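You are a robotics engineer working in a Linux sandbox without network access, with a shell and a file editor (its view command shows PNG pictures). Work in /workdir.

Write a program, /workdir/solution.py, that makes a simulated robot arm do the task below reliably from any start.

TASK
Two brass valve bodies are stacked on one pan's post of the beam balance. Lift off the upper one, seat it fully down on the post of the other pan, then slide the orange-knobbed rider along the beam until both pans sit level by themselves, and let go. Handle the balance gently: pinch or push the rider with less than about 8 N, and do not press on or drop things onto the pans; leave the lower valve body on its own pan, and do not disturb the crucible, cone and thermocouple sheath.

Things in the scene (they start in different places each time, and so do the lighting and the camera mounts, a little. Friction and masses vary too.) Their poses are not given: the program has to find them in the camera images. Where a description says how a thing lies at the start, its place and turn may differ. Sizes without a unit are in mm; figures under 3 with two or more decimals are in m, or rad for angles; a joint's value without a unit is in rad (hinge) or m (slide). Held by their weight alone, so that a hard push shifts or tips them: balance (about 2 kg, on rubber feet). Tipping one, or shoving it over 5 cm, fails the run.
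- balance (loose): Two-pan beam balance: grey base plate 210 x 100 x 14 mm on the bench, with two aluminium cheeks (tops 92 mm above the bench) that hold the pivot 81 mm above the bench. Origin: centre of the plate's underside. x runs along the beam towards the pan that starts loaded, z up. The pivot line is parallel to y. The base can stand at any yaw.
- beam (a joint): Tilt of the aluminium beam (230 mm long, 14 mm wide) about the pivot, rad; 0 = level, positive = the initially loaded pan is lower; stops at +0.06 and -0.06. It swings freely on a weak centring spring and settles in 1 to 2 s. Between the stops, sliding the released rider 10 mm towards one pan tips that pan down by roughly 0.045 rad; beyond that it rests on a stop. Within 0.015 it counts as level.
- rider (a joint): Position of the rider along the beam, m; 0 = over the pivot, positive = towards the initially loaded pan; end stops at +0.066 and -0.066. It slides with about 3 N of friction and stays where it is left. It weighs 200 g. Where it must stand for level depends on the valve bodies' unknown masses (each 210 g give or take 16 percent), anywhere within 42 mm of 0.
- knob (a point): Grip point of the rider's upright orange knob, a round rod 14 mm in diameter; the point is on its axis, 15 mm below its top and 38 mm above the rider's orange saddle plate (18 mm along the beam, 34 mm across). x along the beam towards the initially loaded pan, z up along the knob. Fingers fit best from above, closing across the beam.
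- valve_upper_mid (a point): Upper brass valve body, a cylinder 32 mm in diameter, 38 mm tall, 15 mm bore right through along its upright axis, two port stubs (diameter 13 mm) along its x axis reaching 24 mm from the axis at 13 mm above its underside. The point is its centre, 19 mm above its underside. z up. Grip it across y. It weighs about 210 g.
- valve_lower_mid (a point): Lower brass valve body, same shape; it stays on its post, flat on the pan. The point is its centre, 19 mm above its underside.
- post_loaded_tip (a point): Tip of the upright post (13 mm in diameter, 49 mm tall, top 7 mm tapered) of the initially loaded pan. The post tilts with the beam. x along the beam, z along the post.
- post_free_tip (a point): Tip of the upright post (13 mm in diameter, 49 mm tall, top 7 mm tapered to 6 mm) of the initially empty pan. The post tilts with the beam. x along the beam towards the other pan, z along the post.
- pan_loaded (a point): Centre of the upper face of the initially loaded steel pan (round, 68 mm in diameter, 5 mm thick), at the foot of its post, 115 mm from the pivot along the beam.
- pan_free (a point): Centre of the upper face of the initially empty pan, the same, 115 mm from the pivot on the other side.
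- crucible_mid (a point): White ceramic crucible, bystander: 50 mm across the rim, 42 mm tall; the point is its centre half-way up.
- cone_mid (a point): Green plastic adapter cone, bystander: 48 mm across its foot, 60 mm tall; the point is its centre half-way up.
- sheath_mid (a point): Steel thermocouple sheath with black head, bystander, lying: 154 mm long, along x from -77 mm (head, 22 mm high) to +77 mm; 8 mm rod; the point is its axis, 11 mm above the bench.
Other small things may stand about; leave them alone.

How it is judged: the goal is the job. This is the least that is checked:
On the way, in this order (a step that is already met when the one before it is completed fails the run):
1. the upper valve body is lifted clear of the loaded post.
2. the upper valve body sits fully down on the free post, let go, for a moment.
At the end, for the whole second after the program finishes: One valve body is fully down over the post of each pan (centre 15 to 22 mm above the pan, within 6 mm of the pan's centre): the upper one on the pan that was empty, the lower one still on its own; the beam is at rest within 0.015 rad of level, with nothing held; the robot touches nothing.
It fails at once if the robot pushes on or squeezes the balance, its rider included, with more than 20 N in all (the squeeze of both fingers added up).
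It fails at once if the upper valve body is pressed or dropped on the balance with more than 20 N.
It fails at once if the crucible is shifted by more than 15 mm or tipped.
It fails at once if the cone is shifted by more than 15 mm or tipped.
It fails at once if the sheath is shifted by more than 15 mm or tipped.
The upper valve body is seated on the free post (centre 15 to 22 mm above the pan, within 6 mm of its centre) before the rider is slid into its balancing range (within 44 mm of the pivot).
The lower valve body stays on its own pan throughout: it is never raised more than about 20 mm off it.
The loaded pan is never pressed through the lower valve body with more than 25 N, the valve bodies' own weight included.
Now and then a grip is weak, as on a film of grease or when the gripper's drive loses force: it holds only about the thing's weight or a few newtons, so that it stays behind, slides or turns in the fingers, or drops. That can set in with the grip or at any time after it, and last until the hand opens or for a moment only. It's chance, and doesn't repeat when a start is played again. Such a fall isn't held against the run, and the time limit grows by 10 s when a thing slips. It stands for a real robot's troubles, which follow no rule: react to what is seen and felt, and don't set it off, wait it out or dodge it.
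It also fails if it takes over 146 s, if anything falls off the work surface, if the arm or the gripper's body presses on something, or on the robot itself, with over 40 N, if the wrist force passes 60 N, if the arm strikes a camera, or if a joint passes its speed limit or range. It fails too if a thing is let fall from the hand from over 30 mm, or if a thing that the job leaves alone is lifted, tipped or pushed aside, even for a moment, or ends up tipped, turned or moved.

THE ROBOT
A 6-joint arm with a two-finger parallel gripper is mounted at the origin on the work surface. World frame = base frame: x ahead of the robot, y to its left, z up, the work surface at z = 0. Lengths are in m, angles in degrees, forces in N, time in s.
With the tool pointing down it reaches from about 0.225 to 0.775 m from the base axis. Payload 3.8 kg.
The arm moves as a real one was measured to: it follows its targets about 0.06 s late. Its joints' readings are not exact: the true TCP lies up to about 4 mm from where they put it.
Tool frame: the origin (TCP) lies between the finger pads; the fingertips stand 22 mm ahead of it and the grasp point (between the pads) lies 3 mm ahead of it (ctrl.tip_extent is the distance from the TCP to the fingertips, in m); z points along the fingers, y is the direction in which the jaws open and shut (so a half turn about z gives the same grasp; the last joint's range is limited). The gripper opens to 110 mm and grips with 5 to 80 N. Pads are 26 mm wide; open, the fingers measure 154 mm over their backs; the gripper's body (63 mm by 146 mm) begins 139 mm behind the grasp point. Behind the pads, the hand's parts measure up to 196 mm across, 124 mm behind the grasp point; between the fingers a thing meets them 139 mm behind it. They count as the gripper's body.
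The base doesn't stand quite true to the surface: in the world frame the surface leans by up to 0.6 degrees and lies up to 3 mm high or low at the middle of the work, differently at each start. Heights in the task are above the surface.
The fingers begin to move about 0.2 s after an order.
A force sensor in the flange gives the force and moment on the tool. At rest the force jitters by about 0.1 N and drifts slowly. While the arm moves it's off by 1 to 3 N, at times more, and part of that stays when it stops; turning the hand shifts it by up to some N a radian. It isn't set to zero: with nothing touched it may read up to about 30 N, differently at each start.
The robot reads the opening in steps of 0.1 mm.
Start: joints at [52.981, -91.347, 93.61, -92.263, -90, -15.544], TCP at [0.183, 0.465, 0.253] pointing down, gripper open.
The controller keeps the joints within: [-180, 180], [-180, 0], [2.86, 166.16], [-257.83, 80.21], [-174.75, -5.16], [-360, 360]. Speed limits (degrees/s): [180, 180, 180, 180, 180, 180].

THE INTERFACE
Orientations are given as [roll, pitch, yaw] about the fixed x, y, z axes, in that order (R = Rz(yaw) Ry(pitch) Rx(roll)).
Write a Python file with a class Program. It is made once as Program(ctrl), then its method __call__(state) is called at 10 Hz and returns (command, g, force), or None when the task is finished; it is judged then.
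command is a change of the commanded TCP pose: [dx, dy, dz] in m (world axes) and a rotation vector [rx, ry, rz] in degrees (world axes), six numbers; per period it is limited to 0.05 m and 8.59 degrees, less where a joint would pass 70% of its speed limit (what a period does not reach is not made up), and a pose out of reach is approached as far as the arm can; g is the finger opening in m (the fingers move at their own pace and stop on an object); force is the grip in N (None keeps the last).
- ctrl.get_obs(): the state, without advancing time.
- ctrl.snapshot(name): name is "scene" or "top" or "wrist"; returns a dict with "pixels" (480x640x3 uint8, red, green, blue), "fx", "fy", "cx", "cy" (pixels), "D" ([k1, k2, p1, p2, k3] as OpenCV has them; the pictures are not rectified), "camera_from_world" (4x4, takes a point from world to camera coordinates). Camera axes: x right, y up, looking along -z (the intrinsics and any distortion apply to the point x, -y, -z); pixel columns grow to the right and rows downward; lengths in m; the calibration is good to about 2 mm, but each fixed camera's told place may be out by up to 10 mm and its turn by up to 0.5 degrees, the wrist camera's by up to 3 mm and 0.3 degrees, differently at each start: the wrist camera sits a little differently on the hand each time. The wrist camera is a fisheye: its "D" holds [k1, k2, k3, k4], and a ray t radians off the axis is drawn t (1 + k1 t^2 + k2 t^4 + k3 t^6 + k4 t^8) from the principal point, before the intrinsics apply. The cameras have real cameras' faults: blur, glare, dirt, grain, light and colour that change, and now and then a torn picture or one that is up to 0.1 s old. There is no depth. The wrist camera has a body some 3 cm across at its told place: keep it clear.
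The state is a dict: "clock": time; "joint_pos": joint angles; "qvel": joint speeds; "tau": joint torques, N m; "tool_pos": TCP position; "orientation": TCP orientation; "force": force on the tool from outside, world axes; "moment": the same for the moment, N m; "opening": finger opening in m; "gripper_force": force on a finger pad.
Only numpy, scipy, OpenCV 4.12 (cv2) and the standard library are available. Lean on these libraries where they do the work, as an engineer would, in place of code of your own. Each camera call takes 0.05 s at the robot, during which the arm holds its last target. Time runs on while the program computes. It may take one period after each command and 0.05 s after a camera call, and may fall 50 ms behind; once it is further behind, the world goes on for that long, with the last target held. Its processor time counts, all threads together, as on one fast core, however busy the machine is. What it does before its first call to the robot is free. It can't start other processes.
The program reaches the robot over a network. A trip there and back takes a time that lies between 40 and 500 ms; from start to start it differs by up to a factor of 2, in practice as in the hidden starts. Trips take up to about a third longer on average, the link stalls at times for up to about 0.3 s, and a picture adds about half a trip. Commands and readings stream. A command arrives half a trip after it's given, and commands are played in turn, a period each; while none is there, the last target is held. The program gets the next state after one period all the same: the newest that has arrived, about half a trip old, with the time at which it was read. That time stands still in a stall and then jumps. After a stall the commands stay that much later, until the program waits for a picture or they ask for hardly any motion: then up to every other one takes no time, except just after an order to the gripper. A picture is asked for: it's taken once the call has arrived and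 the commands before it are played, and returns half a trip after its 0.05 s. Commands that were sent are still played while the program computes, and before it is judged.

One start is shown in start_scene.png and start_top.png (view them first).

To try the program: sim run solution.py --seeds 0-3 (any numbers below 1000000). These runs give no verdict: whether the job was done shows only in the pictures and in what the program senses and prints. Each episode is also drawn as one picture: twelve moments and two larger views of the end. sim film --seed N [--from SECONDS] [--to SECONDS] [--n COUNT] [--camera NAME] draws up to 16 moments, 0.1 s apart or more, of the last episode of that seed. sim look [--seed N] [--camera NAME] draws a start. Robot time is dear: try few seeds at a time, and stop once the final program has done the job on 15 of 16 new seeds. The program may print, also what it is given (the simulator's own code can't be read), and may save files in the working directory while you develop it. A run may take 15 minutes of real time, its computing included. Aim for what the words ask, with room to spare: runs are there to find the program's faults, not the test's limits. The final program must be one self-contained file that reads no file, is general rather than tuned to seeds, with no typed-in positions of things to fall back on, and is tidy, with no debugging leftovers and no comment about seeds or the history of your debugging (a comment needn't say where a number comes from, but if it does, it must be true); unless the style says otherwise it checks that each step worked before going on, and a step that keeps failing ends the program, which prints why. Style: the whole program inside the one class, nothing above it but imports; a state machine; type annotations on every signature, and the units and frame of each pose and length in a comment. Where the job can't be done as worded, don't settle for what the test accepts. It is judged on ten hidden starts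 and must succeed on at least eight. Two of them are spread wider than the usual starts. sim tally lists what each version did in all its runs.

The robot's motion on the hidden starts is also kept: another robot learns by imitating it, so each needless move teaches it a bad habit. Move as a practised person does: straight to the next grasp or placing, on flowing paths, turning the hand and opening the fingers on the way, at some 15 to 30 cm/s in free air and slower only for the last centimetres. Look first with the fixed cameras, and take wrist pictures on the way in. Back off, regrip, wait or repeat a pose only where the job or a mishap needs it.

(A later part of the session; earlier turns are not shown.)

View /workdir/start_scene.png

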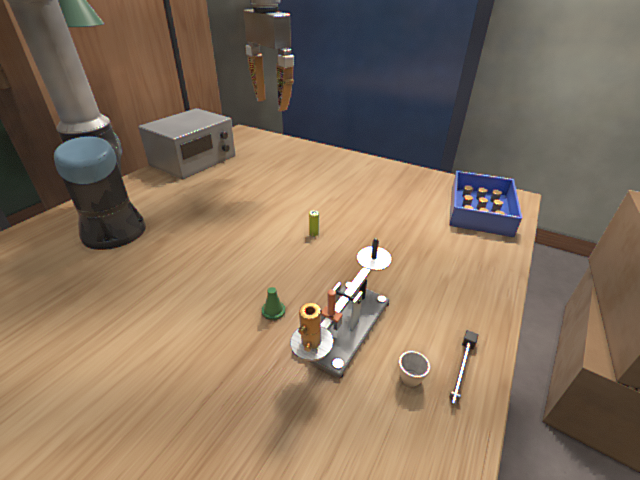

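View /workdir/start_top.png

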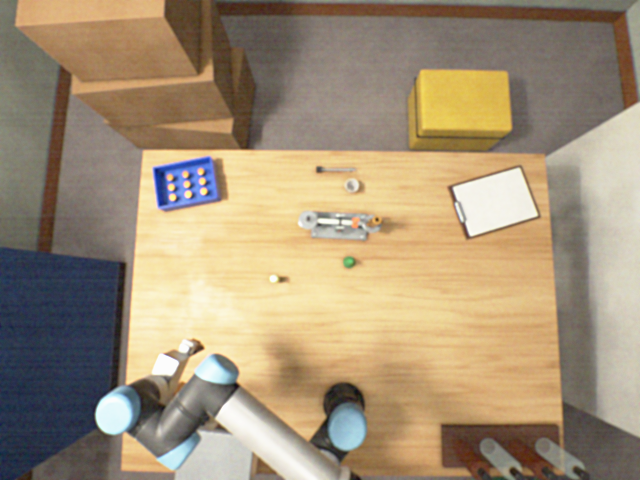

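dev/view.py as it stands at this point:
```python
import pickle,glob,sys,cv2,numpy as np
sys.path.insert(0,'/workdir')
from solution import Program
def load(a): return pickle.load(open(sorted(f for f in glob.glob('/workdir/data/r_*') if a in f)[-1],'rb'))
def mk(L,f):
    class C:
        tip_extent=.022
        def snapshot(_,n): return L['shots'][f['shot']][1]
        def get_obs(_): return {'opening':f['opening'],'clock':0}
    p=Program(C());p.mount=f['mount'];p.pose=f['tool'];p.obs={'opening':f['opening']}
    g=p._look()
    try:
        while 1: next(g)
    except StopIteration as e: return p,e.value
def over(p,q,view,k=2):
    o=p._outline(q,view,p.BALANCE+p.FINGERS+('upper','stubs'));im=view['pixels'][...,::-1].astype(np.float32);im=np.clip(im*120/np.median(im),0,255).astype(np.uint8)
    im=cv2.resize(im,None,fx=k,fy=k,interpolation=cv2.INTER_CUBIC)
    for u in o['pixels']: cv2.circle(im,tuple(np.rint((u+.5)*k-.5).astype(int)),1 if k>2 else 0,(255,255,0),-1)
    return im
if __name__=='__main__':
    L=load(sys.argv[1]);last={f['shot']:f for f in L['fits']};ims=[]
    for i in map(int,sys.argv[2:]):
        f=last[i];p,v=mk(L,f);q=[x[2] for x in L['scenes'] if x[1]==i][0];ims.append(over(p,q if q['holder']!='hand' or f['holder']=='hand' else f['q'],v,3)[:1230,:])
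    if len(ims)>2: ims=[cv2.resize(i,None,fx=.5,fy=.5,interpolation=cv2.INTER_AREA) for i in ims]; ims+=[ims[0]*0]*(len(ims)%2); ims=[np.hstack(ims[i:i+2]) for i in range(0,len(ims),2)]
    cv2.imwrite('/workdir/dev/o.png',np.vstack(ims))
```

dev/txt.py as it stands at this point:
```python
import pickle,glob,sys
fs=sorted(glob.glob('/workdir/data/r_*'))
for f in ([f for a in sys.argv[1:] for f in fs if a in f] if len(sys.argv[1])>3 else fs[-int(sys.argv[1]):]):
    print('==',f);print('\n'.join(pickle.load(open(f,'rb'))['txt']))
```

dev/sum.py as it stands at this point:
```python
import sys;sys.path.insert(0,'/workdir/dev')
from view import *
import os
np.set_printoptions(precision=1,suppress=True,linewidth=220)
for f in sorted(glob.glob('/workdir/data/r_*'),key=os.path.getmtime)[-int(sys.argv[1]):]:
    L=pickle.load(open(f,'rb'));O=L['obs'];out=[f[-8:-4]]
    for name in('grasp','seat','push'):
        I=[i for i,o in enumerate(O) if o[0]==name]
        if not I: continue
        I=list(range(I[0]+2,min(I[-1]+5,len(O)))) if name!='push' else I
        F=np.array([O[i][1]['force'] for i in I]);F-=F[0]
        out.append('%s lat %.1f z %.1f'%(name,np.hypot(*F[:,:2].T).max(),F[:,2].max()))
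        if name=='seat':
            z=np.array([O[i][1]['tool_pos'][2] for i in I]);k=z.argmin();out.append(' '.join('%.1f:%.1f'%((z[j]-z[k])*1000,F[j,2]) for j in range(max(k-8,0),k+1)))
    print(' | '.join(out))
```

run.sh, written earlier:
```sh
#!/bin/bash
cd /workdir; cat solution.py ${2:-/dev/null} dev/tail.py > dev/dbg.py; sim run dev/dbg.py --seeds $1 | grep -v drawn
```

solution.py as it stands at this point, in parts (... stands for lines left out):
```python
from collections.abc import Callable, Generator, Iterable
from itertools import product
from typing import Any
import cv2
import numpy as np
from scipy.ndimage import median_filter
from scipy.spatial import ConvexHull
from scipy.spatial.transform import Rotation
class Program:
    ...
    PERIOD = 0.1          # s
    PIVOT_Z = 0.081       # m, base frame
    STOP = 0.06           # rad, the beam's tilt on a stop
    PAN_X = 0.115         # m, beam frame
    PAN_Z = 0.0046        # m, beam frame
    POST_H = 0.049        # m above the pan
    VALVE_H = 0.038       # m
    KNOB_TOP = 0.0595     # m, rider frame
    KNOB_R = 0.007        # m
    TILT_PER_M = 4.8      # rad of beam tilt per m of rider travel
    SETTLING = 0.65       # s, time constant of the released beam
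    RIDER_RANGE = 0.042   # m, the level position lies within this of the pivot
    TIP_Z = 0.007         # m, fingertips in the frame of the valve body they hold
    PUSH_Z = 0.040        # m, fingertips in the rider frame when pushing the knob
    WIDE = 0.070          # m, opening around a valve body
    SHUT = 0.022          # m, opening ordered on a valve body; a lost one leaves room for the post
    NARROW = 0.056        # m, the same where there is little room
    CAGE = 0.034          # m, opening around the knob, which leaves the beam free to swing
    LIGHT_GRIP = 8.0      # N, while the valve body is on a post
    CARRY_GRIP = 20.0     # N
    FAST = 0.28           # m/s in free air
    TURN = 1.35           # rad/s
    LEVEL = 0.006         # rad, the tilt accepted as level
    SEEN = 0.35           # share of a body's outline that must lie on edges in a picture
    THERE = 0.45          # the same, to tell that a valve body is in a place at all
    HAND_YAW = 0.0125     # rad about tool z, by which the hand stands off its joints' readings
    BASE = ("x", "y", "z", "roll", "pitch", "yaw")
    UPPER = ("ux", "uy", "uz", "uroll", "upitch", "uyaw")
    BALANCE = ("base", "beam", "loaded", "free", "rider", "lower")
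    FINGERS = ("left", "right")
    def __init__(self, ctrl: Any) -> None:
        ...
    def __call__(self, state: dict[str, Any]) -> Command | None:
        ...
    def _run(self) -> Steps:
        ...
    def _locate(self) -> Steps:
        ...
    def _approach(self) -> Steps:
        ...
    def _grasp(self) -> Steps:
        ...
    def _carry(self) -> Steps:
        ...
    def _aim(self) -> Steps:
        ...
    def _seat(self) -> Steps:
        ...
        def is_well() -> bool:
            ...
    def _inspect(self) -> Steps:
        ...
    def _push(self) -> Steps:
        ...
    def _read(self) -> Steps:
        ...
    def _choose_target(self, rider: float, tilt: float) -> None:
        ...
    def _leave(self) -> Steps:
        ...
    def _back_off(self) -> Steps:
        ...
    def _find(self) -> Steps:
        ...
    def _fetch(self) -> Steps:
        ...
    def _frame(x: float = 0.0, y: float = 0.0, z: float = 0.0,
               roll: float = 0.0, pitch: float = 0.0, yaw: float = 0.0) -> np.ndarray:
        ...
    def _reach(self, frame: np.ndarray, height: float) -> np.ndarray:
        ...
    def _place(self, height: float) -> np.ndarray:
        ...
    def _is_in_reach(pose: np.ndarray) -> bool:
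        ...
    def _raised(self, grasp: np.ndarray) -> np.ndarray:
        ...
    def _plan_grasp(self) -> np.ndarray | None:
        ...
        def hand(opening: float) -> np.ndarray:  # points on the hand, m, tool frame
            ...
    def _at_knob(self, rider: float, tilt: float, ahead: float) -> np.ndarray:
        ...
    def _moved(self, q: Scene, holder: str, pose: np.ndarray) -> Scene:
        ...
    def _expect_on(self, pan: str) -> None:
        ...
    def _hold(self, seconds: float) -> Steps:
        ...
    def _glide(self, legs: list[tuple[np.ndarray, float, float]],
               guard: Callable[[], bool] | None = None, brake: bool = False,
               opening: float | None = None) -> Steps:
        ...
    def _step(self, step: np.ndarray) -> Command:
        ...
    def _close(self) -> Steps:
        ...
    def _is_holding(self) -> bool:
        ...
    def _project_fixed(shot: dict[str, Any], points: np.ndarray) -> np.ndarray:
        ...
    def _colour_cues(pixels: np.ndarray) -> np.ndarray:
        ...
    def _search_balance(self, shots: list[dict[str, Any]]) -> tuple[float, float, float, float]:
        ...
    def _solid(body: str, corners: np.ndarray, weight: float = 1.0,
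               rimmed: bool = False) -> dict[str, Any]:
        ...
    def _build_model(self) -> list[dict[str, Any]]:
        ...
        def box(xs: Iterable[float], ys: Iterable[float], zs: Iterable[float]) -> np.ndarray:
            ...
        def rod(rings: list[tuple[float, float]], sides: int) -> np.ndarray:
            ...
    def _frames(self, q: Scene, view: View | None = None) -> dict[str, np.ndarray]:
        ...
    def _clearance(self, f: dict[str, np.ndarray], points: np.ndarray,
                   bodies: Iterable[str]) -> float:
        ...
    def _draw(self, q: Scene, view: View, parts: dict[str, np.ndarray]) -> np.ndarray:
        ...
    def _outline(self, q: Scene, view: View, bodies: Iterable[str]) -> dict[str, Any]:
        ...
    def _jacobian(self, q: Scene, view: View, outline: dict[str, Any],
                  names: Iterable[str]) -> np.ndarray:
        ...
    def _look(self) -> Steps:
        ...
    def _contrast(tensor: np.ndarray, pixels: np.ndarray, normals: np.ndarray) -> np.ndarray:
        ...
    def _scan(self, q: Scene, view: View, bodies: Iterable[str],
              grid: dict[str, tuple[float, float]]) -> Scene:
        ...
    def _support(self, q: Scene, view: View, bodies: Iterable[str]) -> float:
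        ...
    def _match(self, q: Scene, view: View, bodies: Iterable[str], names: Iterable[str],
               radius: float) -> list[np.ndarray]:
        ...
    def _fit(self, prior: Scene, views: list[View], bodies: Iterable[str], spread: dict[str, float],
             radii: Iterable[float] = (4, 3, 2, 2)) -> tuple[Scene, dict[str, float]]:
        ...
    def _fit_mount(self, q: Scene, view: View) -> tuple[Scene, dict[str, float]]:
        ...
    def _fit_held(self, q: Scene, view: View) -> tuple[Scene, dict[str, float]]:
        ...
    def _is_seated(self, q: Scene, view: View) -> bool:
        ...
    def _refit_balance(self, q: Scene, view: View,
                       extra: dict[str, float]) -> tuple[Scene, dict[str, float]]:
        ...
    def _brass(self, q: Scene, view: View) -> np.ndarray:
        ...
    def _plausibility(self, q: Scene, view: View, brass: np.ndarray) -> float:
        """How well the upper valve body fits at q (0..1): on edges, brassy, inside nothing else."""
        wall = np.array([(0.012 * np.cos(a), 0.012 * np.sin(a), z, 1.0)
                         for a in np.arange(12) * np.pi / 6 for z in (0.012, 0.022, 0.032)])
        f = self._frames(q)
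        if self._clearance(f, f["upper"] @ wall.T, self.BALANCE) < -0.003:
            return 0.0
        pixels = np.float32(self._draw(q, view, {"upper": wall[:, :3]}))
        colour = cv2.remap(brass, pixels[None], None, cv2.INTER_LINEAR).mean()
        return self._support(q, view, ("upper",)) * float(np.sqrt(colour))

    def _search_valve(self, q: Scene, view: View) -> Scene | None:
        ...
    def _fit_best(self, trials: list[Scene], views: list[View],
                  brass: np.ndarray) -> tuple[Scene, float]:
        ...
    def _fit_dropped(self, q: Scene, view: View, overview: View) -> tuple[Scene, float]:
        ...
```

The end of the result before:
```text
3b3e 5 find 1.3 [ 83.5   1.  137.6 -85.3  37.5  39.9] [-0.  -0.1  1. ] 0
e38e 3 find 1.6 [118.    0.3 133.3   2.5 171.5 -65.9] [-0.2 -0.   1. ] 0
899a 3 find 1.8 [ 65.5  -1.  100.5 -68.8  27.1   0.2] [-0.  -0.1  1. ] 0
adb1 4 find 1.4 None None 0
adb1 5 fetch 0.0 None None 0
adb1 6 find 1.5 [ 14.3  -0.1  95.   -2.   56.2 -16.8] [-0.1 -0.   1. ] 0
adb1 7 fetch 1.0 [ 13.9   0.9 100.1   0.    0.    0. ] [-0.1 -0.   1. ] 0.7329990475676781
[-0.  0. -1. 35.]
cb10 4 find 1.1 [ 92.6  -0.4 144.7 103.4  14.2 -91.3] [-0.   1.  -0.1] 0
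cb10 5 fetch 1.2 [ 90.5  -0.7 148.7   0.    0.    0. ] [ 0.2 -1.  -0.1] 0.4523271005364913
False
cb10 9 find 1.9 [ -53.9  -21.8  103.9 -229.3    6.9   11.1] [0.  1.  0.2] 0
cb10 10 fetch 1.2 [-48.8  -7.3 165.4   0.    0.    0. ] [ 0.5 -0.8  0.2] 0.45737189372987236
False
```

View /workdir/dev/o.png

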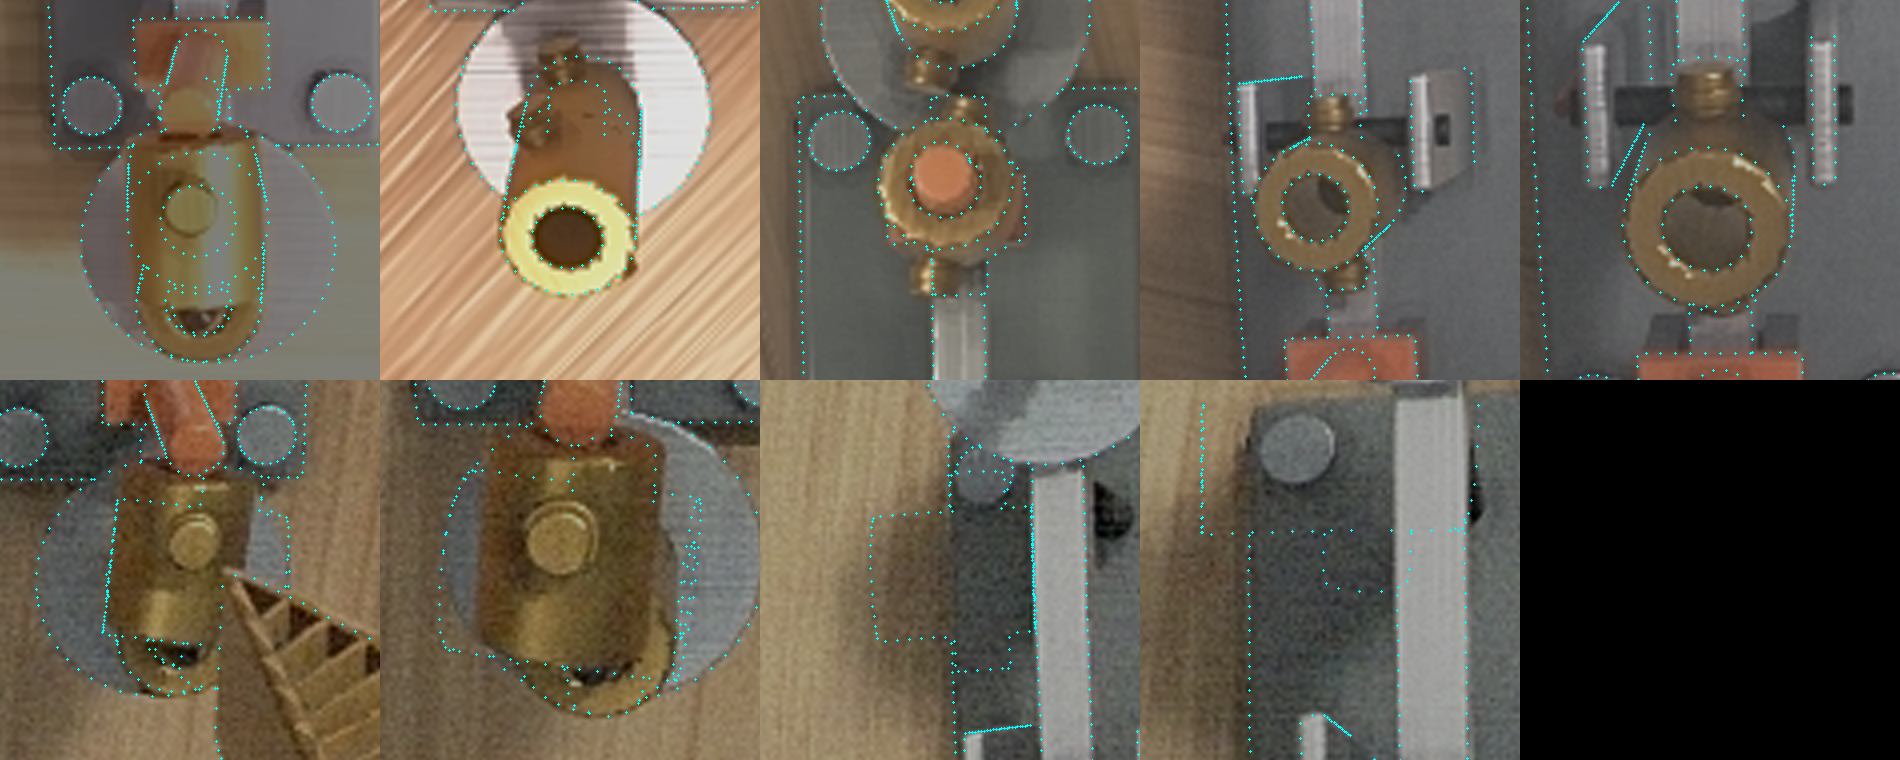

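```bash
cd /workdir; cat > dev/d.py <<'E'
import sys,time;sys.path.insert(0,'/workdir/dev')
from view import *
np.set_printoptions(precision=2,suppress=True,linewidth=220)
L=load('cb10');V=[]
for sh in(4,5):
    f=[f for f in L['fits'] if f['shot']==sh][0];p,v=mk(L,f);V.append((v,f['q']))
(v1,q1),(v2,q2)=V;v1['tool']=p._frames(q2)['base']@np.linalg.inv(p._frames(q1)['base'])@v1['tool']
br=p._brass(q2,v2);R=[]
for x in(.085,.09,.095):
  for z in(.125,.135,.145):
    for pt in(1.1,1.3,1.57,1.8):
        q=p._moved(q2,'base',p._frame(x,0,z,pitch=pt)@p._frame(z=-.019))
        q=p._scan(q,v2,('upper',),dict(ux=(.004,.001),uy=(.006,.001)))
        q,g=p._fit(q,[v2,v1],('upper','stubs'),dict(zip(p.UPPER,(.003,.003,.005,.15,.15,.15))));R.append((g['upper'],q))
R.sort(key=lambda r:-r[0])
for g,q in R[:5]: print(g,np.array([q[k] for k in p.UPPER[:3]])*1000,(np.linalg.inv(p._frames(q)['base'])@p._frames(q)['upper'])[:3,2],p._plausibility(q,v2,br),p._support(q,v2,('upper',)))
cv2.imwrite('dev/o.png',np.hstack([over(p,R[0][1],v,4)[900:1400,950:1650] for v in(v1,v2)]))
E
python3 dev/d.py
```

View /workdir/dev/o.png

```text
0.5547288103801448 [ 87.92  -2.47 133.54] [ 0.99 -0.1  -0.03] 0.306221795116997 0.4619009494781494
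0.5525189330246275 [ 90.44  -2.66 131.79] [ 0.98 -0.12  0.18] 0.29040705629749475 0.47516974806785583
0.5436578497186407 [ 92.11  -2.91 133.72] [ 0.94 -0.11  0.33] 0.25585693178468993 0.43394026160240173
0.5417375133883569 [ 90.25  -2.65 132.16] [ 0.97 -0.12  0.19] 0.29150395218435143 0.47580423951148987
0.5381585546286709 [ 91.01  -2.82 133.77] [ 0.99 -0.12  0.05] 0.2812774448992741 0.4689027667045593
```

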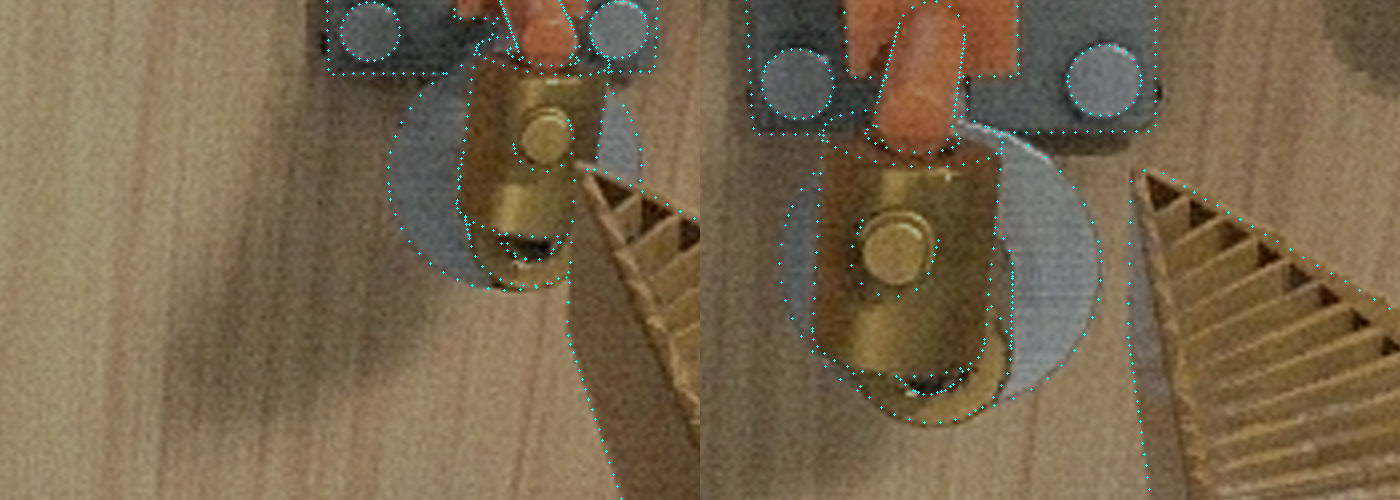

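```bash
cd /workdir; python3 - <<'E'
s=open('solution.py').read()
a='''        return self._support(q, view, ("upper",)) * float(np.sqrt(colour))'''
assert a in s
s=s.replace(a,'''        return self._support(q, view, ("upper",)) * float(np.sqrt(max(colour - 0.15, 0.0)))''')
open('solution.py','w').write(s)
E
python3 dev/txt.py ac38 | grep "tilt=\|PUSH" | cut -c1-130;  . dev/mk.sh; mkinj 13 2 3; dev/run.sh 31-33 dev/inj.py; mkinj 21 1 3; dev/run.sh 34 dev/inj.py;  mkinj 1 1 4; dev/run.sh 35 dev/inj.py; python3 dev/txt.py 5 | cut -c1-200 | grep -v "tilt=.*low.*upp\|^   .* ux=.*uroll"; python3 dev/sum.py 5
```

```text
   13.0 x=538.3 y=58.1 z=0.4 roll=5.9 pitch=7.2 yaw=5192.6 tilt=55.2 rider=61.7 | bas 0.76 bea 0.62 loa 0.80 fre 0.63 rid 0.76 low
25.8 PUSH op 34.0 gf 0.0 target 0.0
   30.8 x=538.2 y=56.9 z=-0.3 roll=4.3 pitch=-0.1 yaw=5192.4 tilt=-62.8 rider=1.7 | bas 0.67 bea 0.81 loa 0.78 fre 0.77 rid 0.73 l
   31.5 x=538.2 y=56.9 z=-0.2 roll=4.4 pitch=-0.6 yaw=5192.5 tilt=-62.3 rider=1.7 | bas 0.67 bea 0.81 loa 0.78 fre 0.75 rid 0.73 l
31.5 PUSH op 34.0 gf 0.0 target 24.6
   34.9 x=538.1 y=57.0 z=-0.4 roll=4.3 pitch=0.4 yaw=5192.5 tilt=38.7 rider=25.1 | bas 0.69 bea 0.80 loa 0.79 fre 0.74 rid 0.73 lo
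   35.5 x=538.0 y=57.0 z=-0.5 roll=3.9 pitch=0.6 yaw=5192.6 tilt=34.2 rider=25.1 | bas 0.69 bea 0.81 loa 0.79 fre 0.78 rid 0.72 lo
35.5 PUSH op 34.0 gf 0.0 target 18.6
   38.3 x=538.1 y=56.9 z=-0.5 roll=3.9 pitch=0.5 yaw=5192.1 tilt=-7.0 rider=19.5 | bas 0.70 bea 0.79 loa 0.75 fre 0.74 rid 0.77 lo
   38.9 x=538.1 y=56.9 z=-0.5 roll=4.0 pitch=0.4 yaw=5192.2 tilt=0.6 rider=19.5 | bas 0.68 bea 0.81 loa 0.77 fre 0.76 rid 0.75 low
   39.6 x=538.1 y=56.9 z=-0.4 roll=3.9 pitch=0.2 yaw=5192.2 tilt=4.7 rider=19.5 | bas 0.70 bea 0.81 loa 0.78 fre 0.76 rid 0.76 low
   40.2 x=538.1 y=56.9 z=-0.5 roll=4.1 pitch=0.2 yaw=5192.3 tilt=6.2 rider=19.5 | bas 0.69 bea 0.81 loa 0.78 fre 0.74 rid 0.77 low
40.2 PUSH op 34.0 gf 0.0 target 18.0
   43.0 x=538.1 y=56.9 z=-0.4 roll=4.0 pitch=0.3 yaw=5192.2 tilt=-8.8 rider=19.2 | bas 0.70 bea 0.81 loa 0.76 fre 0.74 rid 0.78 lo
   43.7 x=538.1 y=56.9 z=-0.5 roll=4.1 pitch=0.4 yaw=5192.2 tilt=-0.1 rider=19.2 | bas 0.69 bea 0.81 loa 0.78 fre 0.74 rid 0.78 lo
   44.4 x=538.1 y=56.9 z=-0.5 roll=3.9 pitch=0.4 yaw=5192.1 tilt=3.6 rider=19.2 | bas 0.70 bea 0.82 loa 0.77 fre 0.74 rid 0.76 low
seed 31: ran (23.67 s, 2.31 s of it while the program computed)
  peaks (forces smoothed over 0.04 s; joint_speed as a share of its limit): {'wrist_N': 5.91, 'joint_speed': 0.32}
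  printed:
    inject at 14
    stopped: the dropped valve body lies where the fingers cannot grip it
    data/r_219723_a044.pkl locate approach grasp carry aim find fetch find fetch | tilt 0.0554 
seed 32: ran (48.42 s, 1.92 s of it while the program computed)
  peaks (forces smoothed over 0.04 s; joint_speed as a share of its limit): {'wrist_N': 4.62, 'joint_speed': 0.46}
  printed:
    inject at 13
    done: the valve body is moved and the beam is level
    data/r_219723_4356.pkl locate approach grasp carry aim find fetch carry aim seat inspect push read push read push read leave | tilt -0.0011 
seed 33: ran (36.63 s, 2.03 s of it while the program computed)
  peaks (forces smoothed over 0.04 s; joint_speed as a share of its limit): {'wrist_N': 4.49, 'joint_speed': 0.39}
  printed:
    inject at 13
    done: the valve body is moved and the beam is level
    data/r_219723_ccef.pkl locate approach grasp carry aim find fetch carry aim seat inspect push read push read leave | tilt 0.0028 
3 run
seed 34: ran (33.41 s, 0.61 s of it while the program computed)
  peaks (forces smoothed over 0.04 s; joint_speed as a share of its limit): {'wrist_N': 4.63, 'joint_speed': 0.32}
  printed:
    inject at 21
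    done: the valve body is moved and the beam is level
    data/r_219853_0819.pkl locate approach grasp carry aim seat inspect push read push read push read leave | tilt 0.0012 
1 run
seed 35: ran (42.44 s, 0.66 s of it while the program computed)
  peaks (forces smoothed over 0.04 s; joint_speed as a share of its limit): {'wrist_N': 4.89, 'joint_speed': 0.48}
  printed:
    inject at 1
    done: the valve body is moved and the beam is level
    data/r_219945_f621.pkl locate approach grasp carry approach grasp carry aim seat inspect push read push read push read leave | tilt -0.0014 
1 run
== /workdir/data/r_219723_4356.pkl
0.0 LOCATE op 110.6 gf 0.0 
0.0 APPROACH op 110.6 gf 0.0 
   5.7 mx=-0.8 my=-0.3 mz=1.2 | lef 0.51 rig 0.61
   5.7 x=565.3 y=-95.0 z=-1.2 roll=-4.4 pitch=2.8 yaw=5183.1 | bas 0.78 bea 0.89 loa 0.68 fre 0.47 rid 0.32 low 0.60 upp 0.72
   5.7 x=565.3 y=-94.9 z=-1.1 roll=-4.0 pitch=-2.2 yaw=5183.7 rider=58.5 lx=0.6 ly=-0.3 ux=0.5 uy=0.1 uyaw=31.1 | bas 0.79 bea 0.91 loa 0.76 fre 0.66 rid 0.78 low 0.61 upp 0.70 stu 0.43
5.7 GRASP op 70.0 gf 0.0 
8.1 CARRY op 29.9 gf 8.0 
10.1 AIM op 28.9 gf 20.0 
11.5 FIND op 22.1 gf 0.0 
   13.8 ux=1.6 uy=-0.2 uz=-3.1 | upp 0.14
   13.8 ux=0.7 uy=-0.2 uz=39.6 | upp 0.29
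13.8 FETCH op 110.0 gf 0.0 
   16.4 x=565.3 y=-95.8 z=-1.1 roll=-1.6 pitch=-2.5 yaw=5177.2 | bas 0.57 bea 0.85 loa 0.00 fre 0.73 rid 0.38 low 0.00
20.1 CARRY op 30.4 gf 8.0 
22.8 AIM op 29.7 gf 20.0 
   23.9 x=565.3 y=-95.4 z=-1.8 roll=-1.4 pitch=-3.2 yaw=5182.1 | bas 0.56 bea 0.72 loa 0.00 fre 0.50 rid 0.56 low 0.00
   23.9 uy=-0.0 upitch=-6.2 uz=-17.3 | upp 0.54 stu 0.15
   23.9 uy=0.1 upitch=-8.9 ux=-0.2 uz=-16.3 | upp 0.59 stu 0.10
23.9 SEAT op 30.4 gf 8.0 
26.5 INSPECT op 30.4 gf 8.0 
   29.7 x=565.9 y=-95.6 z=-1.3 roll=1.1 pitch=-3.8 yaw=5181.1 rider=58.5 | bas 0.67 bea 0.86 loa 0.68 fre 0.74 rid 0.81 low 0.67 upp 0.69
   29.7 ux=0.1 uy=0.3 uz=-1.6 | upp 0.65
29.7 PUSH op 34.0 gf 0.0 target 0.0
33.7 READ op 34.0 gf 0.0 
35.6 PUSH op 34.0 gf 0.0 target 23.7
38.4 READ op 34.0 gf 0.0 
41.2 PUSH op 34.0 gf 0.0 target 30.0
43.3 READ op 34.0 gf 0.0 
45.9 LEAVE op 34.0 gf 0.0 
END done: the valve body is moved and the beam is level 46.6
== /workdir/data/r_219723_a044.pkl
0.0 LOCATE op 110.6 gf 0.0 
0.0 APPROACH op 110.6 gf 0.0 
   5.4 mx=1.0 my=2.6 mz=-1.0 | lef 0.62 rig 0.68
   5.4 x=571.6 y=-57.4 z=-1.6 roll=-1.8 pitch=3.4 yaw=6110.2 | bas 0.63 bea 0.77 loa 0.71 fre 0.70 rid 0.54 low 0.53 upp 0.73
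   5.4 x=571.5 y=-57.4 z=-1.5 roll=-1.9 pitch=2.3 yaw=6110.4 rider=59.4 lx=0.4 ly=-0.3 ux=0.3 uy=-0.0 uyaw=458.7 | bas 0.63 bea 0.80 loa 0.74 fre 0.65 rid 0.83 low 0.61 upp 0.72 stu 0.31
5.4 GRASP op 70.0 gf 0.0 
7.8 CARRY op 29.9 gf 8.0 
9.6 AIM op 29.1 gf 20.0 
11.1 FIND op 22.1 gf 0.0 
   13.1 ux=0.8 uy=-0.6 uz=-1.2 | upp 0.11
   13.1 ux=0.2 uy=-0.4 uz=38.6 | upp 0.29
13.1 FETCH op 110.0 gf 0.0 
   16.1 x=571.5 y=-59.4 z=-1.3 roll=-9.8 pitch=-2.9 yaw=6112.2 | bas 0.67 bea 0.76 loa 0.49 fre 0.57 rid 0.51 low 0.70
16.1 FIND op 70.0 gf 0.0 
   18.9 x=571.6 y=-59.3 z=-1.0 roll=-3.2 pitch=-5.1 yaw=6111.7 tilt=55.4 rider=60.1 | bas 0.78 bea 0.82 loa 0.69 fre 0.71 rid 0.74 low 0.87
   18.9 ux=-0.6 uy=-1.1 uz=-1.1 | upp 0.13
   18.9 ux=0.3 uy=-0.2 uz=37.4 | upp 0.33
18.9 FETCH op 110.0 gf 0.0 
   21.6 x=571.7 y=-59.4 z=-1.2 roll=-8.5 pitch=-5.3 yaw=6112.5 | bas 0.68 bea 0.79 loa 0.49 fre 0.61 rid 0.44 low 0.69
END stopped: the dropped valve body lies where the fingers cannot grip it 20.8
== /workdir/data/r_219723_ccef.pkl
0.0 LOCATE op 110.6 gf 0.0 
0.0 APPROACH op 110.6 gf 0.0 
   4.3 mx=2.7 my=0.0 mz=-1.2 | lef 0.61 rig 0.48
   4.3 x=499.2 y=85.7 z=-2.8 roll=-13.0 pitch=6.4 yaw=4756.5 | bas 0.72 bea 0.90 loa 0.79 fre 0.00 rid 0.26 low 0.59 upp 0.67
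   4.3 x=499.2 y=85.8 z=-2.9 roll=-12.8 pitch=2.1 yaw=4756.2 rider=51.2 lx=0.8 ly=0.3 ux=0.7 uy=0.1 uyaw=-357.5 | bas 0.74 bea 0.91 loa 0.82 fre 0.00 rid 0.78 low 0.62 upp 0.66 stu 0.45
4.3 GRASP op 70.0 gf 0.0 
6.5 CARRY op 29.9 gf 8.0 
8.3 AIM op 32.9 gf 0.0 
9.6 FIND op 22.1 gf 0.0 
   11.6 ux=1.9 uy=0.2 uz=-2.9 | upp 0.09
   11.6 ux=0.8 uy=-0.0 uz=39.2 | upp 0.38
11.6 FETCH op 110.0 gf 0.0 
   14.5 x=499.3 y=85.6 z=-2.5 roll=-12.2 pitch=-8.2 yaw=4756.9 | bas 0.65 bea 0.78 loa 0.76 fre 0.79 rid 0.78 low 0.76
18.0 CARRY op 30.2 gf 8.2 
19.4 AIM op 29.7 gf 20.0 
   20.1 x=498.9 y=85.2 z=-2.3 roll=-13.1 pitch=-6.8 yaw=4758.7 | bas 0.57 bea 0.46 loa 0.65 fre 0.83 rid 0.00 low 0.00
   20.1 uy=0.0 upitch=-0.7 uz=-15.4 | upp 0.66 stu 0.49
   20.1 uy=-0.0 upitch=1.5 ux=0.0 uz=-15.7 | upp 0.65 stu 0.49
20.1 SEAT op 30.2 gf 8.0 
22.8 INSPECT op 30.2 gf 8.0 
   25.1 x=499.3 y=85.8 z=-2.5 roll=-8.9 pitch=-2.8 yaw=4756.9 rider=51.7 | bas 0.67 bea 0.89 loa 0.76 fre 0.82 rid 0.70 low 0.67 upp 0.73
   25.1 ux=0.2 uy=-0.4 uz=-0.4 | upp 0.78
25.1 PUSH op 34.0 gf 0.0 target 0.0
29.0 READ op 34.0 gf 0.0 
30.3 PUSH op 34.0 gf 0.0 target 7.1
32.4 READ op 34.0 gf 0.0 
34.4 LEAVE op 34.0 gf 0.0 
END done: the valve body is moved and the beam is level 35.0
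== /workdir/data/r_219853_0819.pkl
0.0 LOCATE op 110.6 gf 0.0 
0.0 APPROACH op 110.6 gf 0.0 
   4.8 mx=-1.9 my=-0.8 mz=0.6 | lef 0.69 rig 0.66
   4.8 x=556.2 y=-43.6 z=-6.0 roll=0.9 pitch=12.0 yaw=939.8 | bas 0.62 bea 0.55 loa 0.65 fre 0.50 rid 0.43 low 0.48 upp 0.72
   4.8 x=556.2 y=-43.6 z=-5.6 roll=3.2 pitch=10.9 yaw=938.5 rider=60.2 lx=0.5 ly=0.5 ux=0.3 uy=0.3 uyaw=215.3 | bas 0.60 bea 0.70 loa 0.69 fre 0.42 rid 0.77 low 0.55 upp 0.70 stu 0.38
4.8 GRASP op 70.0 gf 0.0 
7.2 CARRY op 29.9 gf 8.0 
9.1 AIM op 29.1 gf 20.0 
   10.0 x=555.7 y=-43.1 z=-5.0 roll=4.4 pitch=6.4 yaw=938.9 | bas 0.71 bea 0.92 loa 0.00 fre 0.61 rid 0.63 low 0.00
   10.0 uy=0.1 upitch=1.3 uz=-10.5 | upp 0.66 stu 0.33
   10.0 uy=0.2 upitch=0.7 ux=-0.1 uz=-10.2 | upp 0.67 stu 0.43
10.0 SEAT op 29.9 gf 8.0 
11.9 INSPECT op 26.8 gf 0.0 
   14.3 x=556.6 y=-42.1 z=-6.1 roll=4.4 pitch=4.6 yaw=939.1 rider=60.4 | bas 0.71 bea 0.92 loa 0.77 fre 0.75 rid 0.66 low 0.62 upp 0.85
   14.3 ux=-0.4 uy=-0.3 uz=-1.0 | upp 0.86
14.3 PUSH op 34.0 gf 0.0 target 0.0
18.6 READ op 34.0 gf 0.0 
20.5 PUSH op 34.0 gf 0.0 target 24.0
23.2 READ op 34.0 gf 0.0 
26.0 PUSH op 34.0 gf 0.0 target 28.0
28.1 READ op 34.0 gf 0.0 
30.9 LEAVE op 34.0 gf 0.0 
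END done: the valve body is moved and the beam is level 31.6
== /workdir/data/r_219945_f621.pkl
0.0 LOCATE op 110.6 gf 0.0 
0.0 APPROACH op 110.6 gf 0.0 
   5.1 mx=-2.7 my=0.5 mz=-2.2 | lef 0.70 rig 0.53
   5.1 x=547.6 y=-102.7 z=-2.9 roll=2.4 pitch=3.0 yaw=2774.7 | bas 0.64 bea 0.77 loa 0.60 fre 0.50 rid 0.20 low 0.63 upp 0.75
   5.1 x=547.5 y=-102.7 z=-2.7 roll=4.0 pitch=2.4 yaw=2774.8 rider=63.4 lx=-0.2 ly=-0.2 ux=0.1 uy=0.1 uyaw=-9.3 | bas 0.63 bea 0.77 loa 0.60 fre 0.60 rid 0.66 low 0.60 upp 0.73 stu 0.29
5.1 GRASP op 70.0 gf 0.0 
7.4 CARRY op 30.5 gf 8.0 
9.4 APPROACH op 22.1 gf 0.0 
   11.5 mx=-2.9 my=0.5 mz=-1.5 | lef 0.66 rig 0.50
   11.5 x=547.0 y=-102.4 z=-2.8 roll=3.0 pitch=1.6 yaw=2774.6 | bas 0.63 bea 0.75 loa 0.60 fre 0.55 rid 0.67 low 0.50 upp 0.74
   11.5 x=547.1 y=-102.4 z=-2.9 roll=3.2 pitch=1.9 yaw=2774.6 rider=63.3 lx=0.7 ly=0.0 ux=-0.1 uy=-0.0 uyaw=-202.3 | bas 0.62 bea 0.75 loa 0.60 fre 0.55 rid 0.68 low 0.57 upp 0.71 stu 0.33
11.5 GRASP op 70.0 gf 0.0 
13.8 CARRY op 29.9 gf 8.0 
15.7 AIM op 28.9 gf 20.0 
   16.9 x=546.7 y=-102.3 z=-2.6 roll=2.3 pitch=-2.3 yaw=2772.9 | bas 0.75 bea 0.67 loa 0.00 fre 0.59 rid 0.68 low 0.00
   16.9 uy=0.0 upitch=-1.4 uz=-9.9 | upp 0.63 stu 0.41
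   16.9 uy=-0.0 upitch=-1.8 ux=0.1 uz=-10.1 | upp 0.62 stu 0.41
16.9 SEAT op 29.9 gf 8.0 
19.4 INSPECT op 29.9 gf 8.0 
   22.6 x=547.1 y=-101.8 z=-3.4 roll=1.9 pitch=-5.7 yaw=2774.8 rider=63.2 | bas 0.72 bea 0.79 loa 0.57 fre 0.76 rid 0.79 low 0.53 upp 0.68
   22.6 ux=-0.2 uy=0.4 uz=-1.1 | upp 0.74
22.6 PUSH op 34.0 gf 0.0 target 0.0
26.8 READ op 34.0 gf 0.0 
28.7 PUSH op 34.0 gf 0.0 target -24.2
31.4 READ op 34.0 gf 0.0 
34.2 PUSH op 34.0 gf 0.0 target -29.1
36.3 READ op 34.0 gf 0.0 
40.0 LEAVE op 34.0 gf 0.0 
END done: the valve body is moved and the beam is level 40.5
a044 | grasp lat 1.7 z 1.2
ccef | grasp lat 1.3 z 0.8 | seat lat 2.5 z 5.0 | 22.3:0.1 18.2:0.0 14.3:0.5 10.9:0.5 7.2:0.4 3.8:0.6 1.6:3.6 0.4:5.0 0.0:4.5 | push lat 4.8 z 4.4
4356 | grasp lat 1.3 z 3.0 | seat lat 4.3 z 5.2 | 19.6:0.4 15.8:1.1 12.4:0.2 12.1:0.0 5.0:3.5 2.7:4.7 1.1:4.6 0.3:5.1 0.0:5.2 | push lat 5.6 z 2.2
0819 | grasp lat 2.1 z 1.5 | seat lat 1.7 z 3.6 | 19.0:2.6 16.8:2.9 15.0:2.8 12.8:2.7 10.2:3.6 7.9:1.7 4.4:2.9 0.8:1.6 0.0:2.0 | push lat 5.5 z 3.4
f621 | grasp lat 3.4 z 2.6 | seat lat 0.9 z 2.4 | 22.4:1.0 18.0:1.1 14.2:0.7 10.5:0.5 9.8:0.8 6.8:-0.2 1.7:0.4 0.2:0.4 0.0:2.4 | push lat 5.9 z 4.8
```

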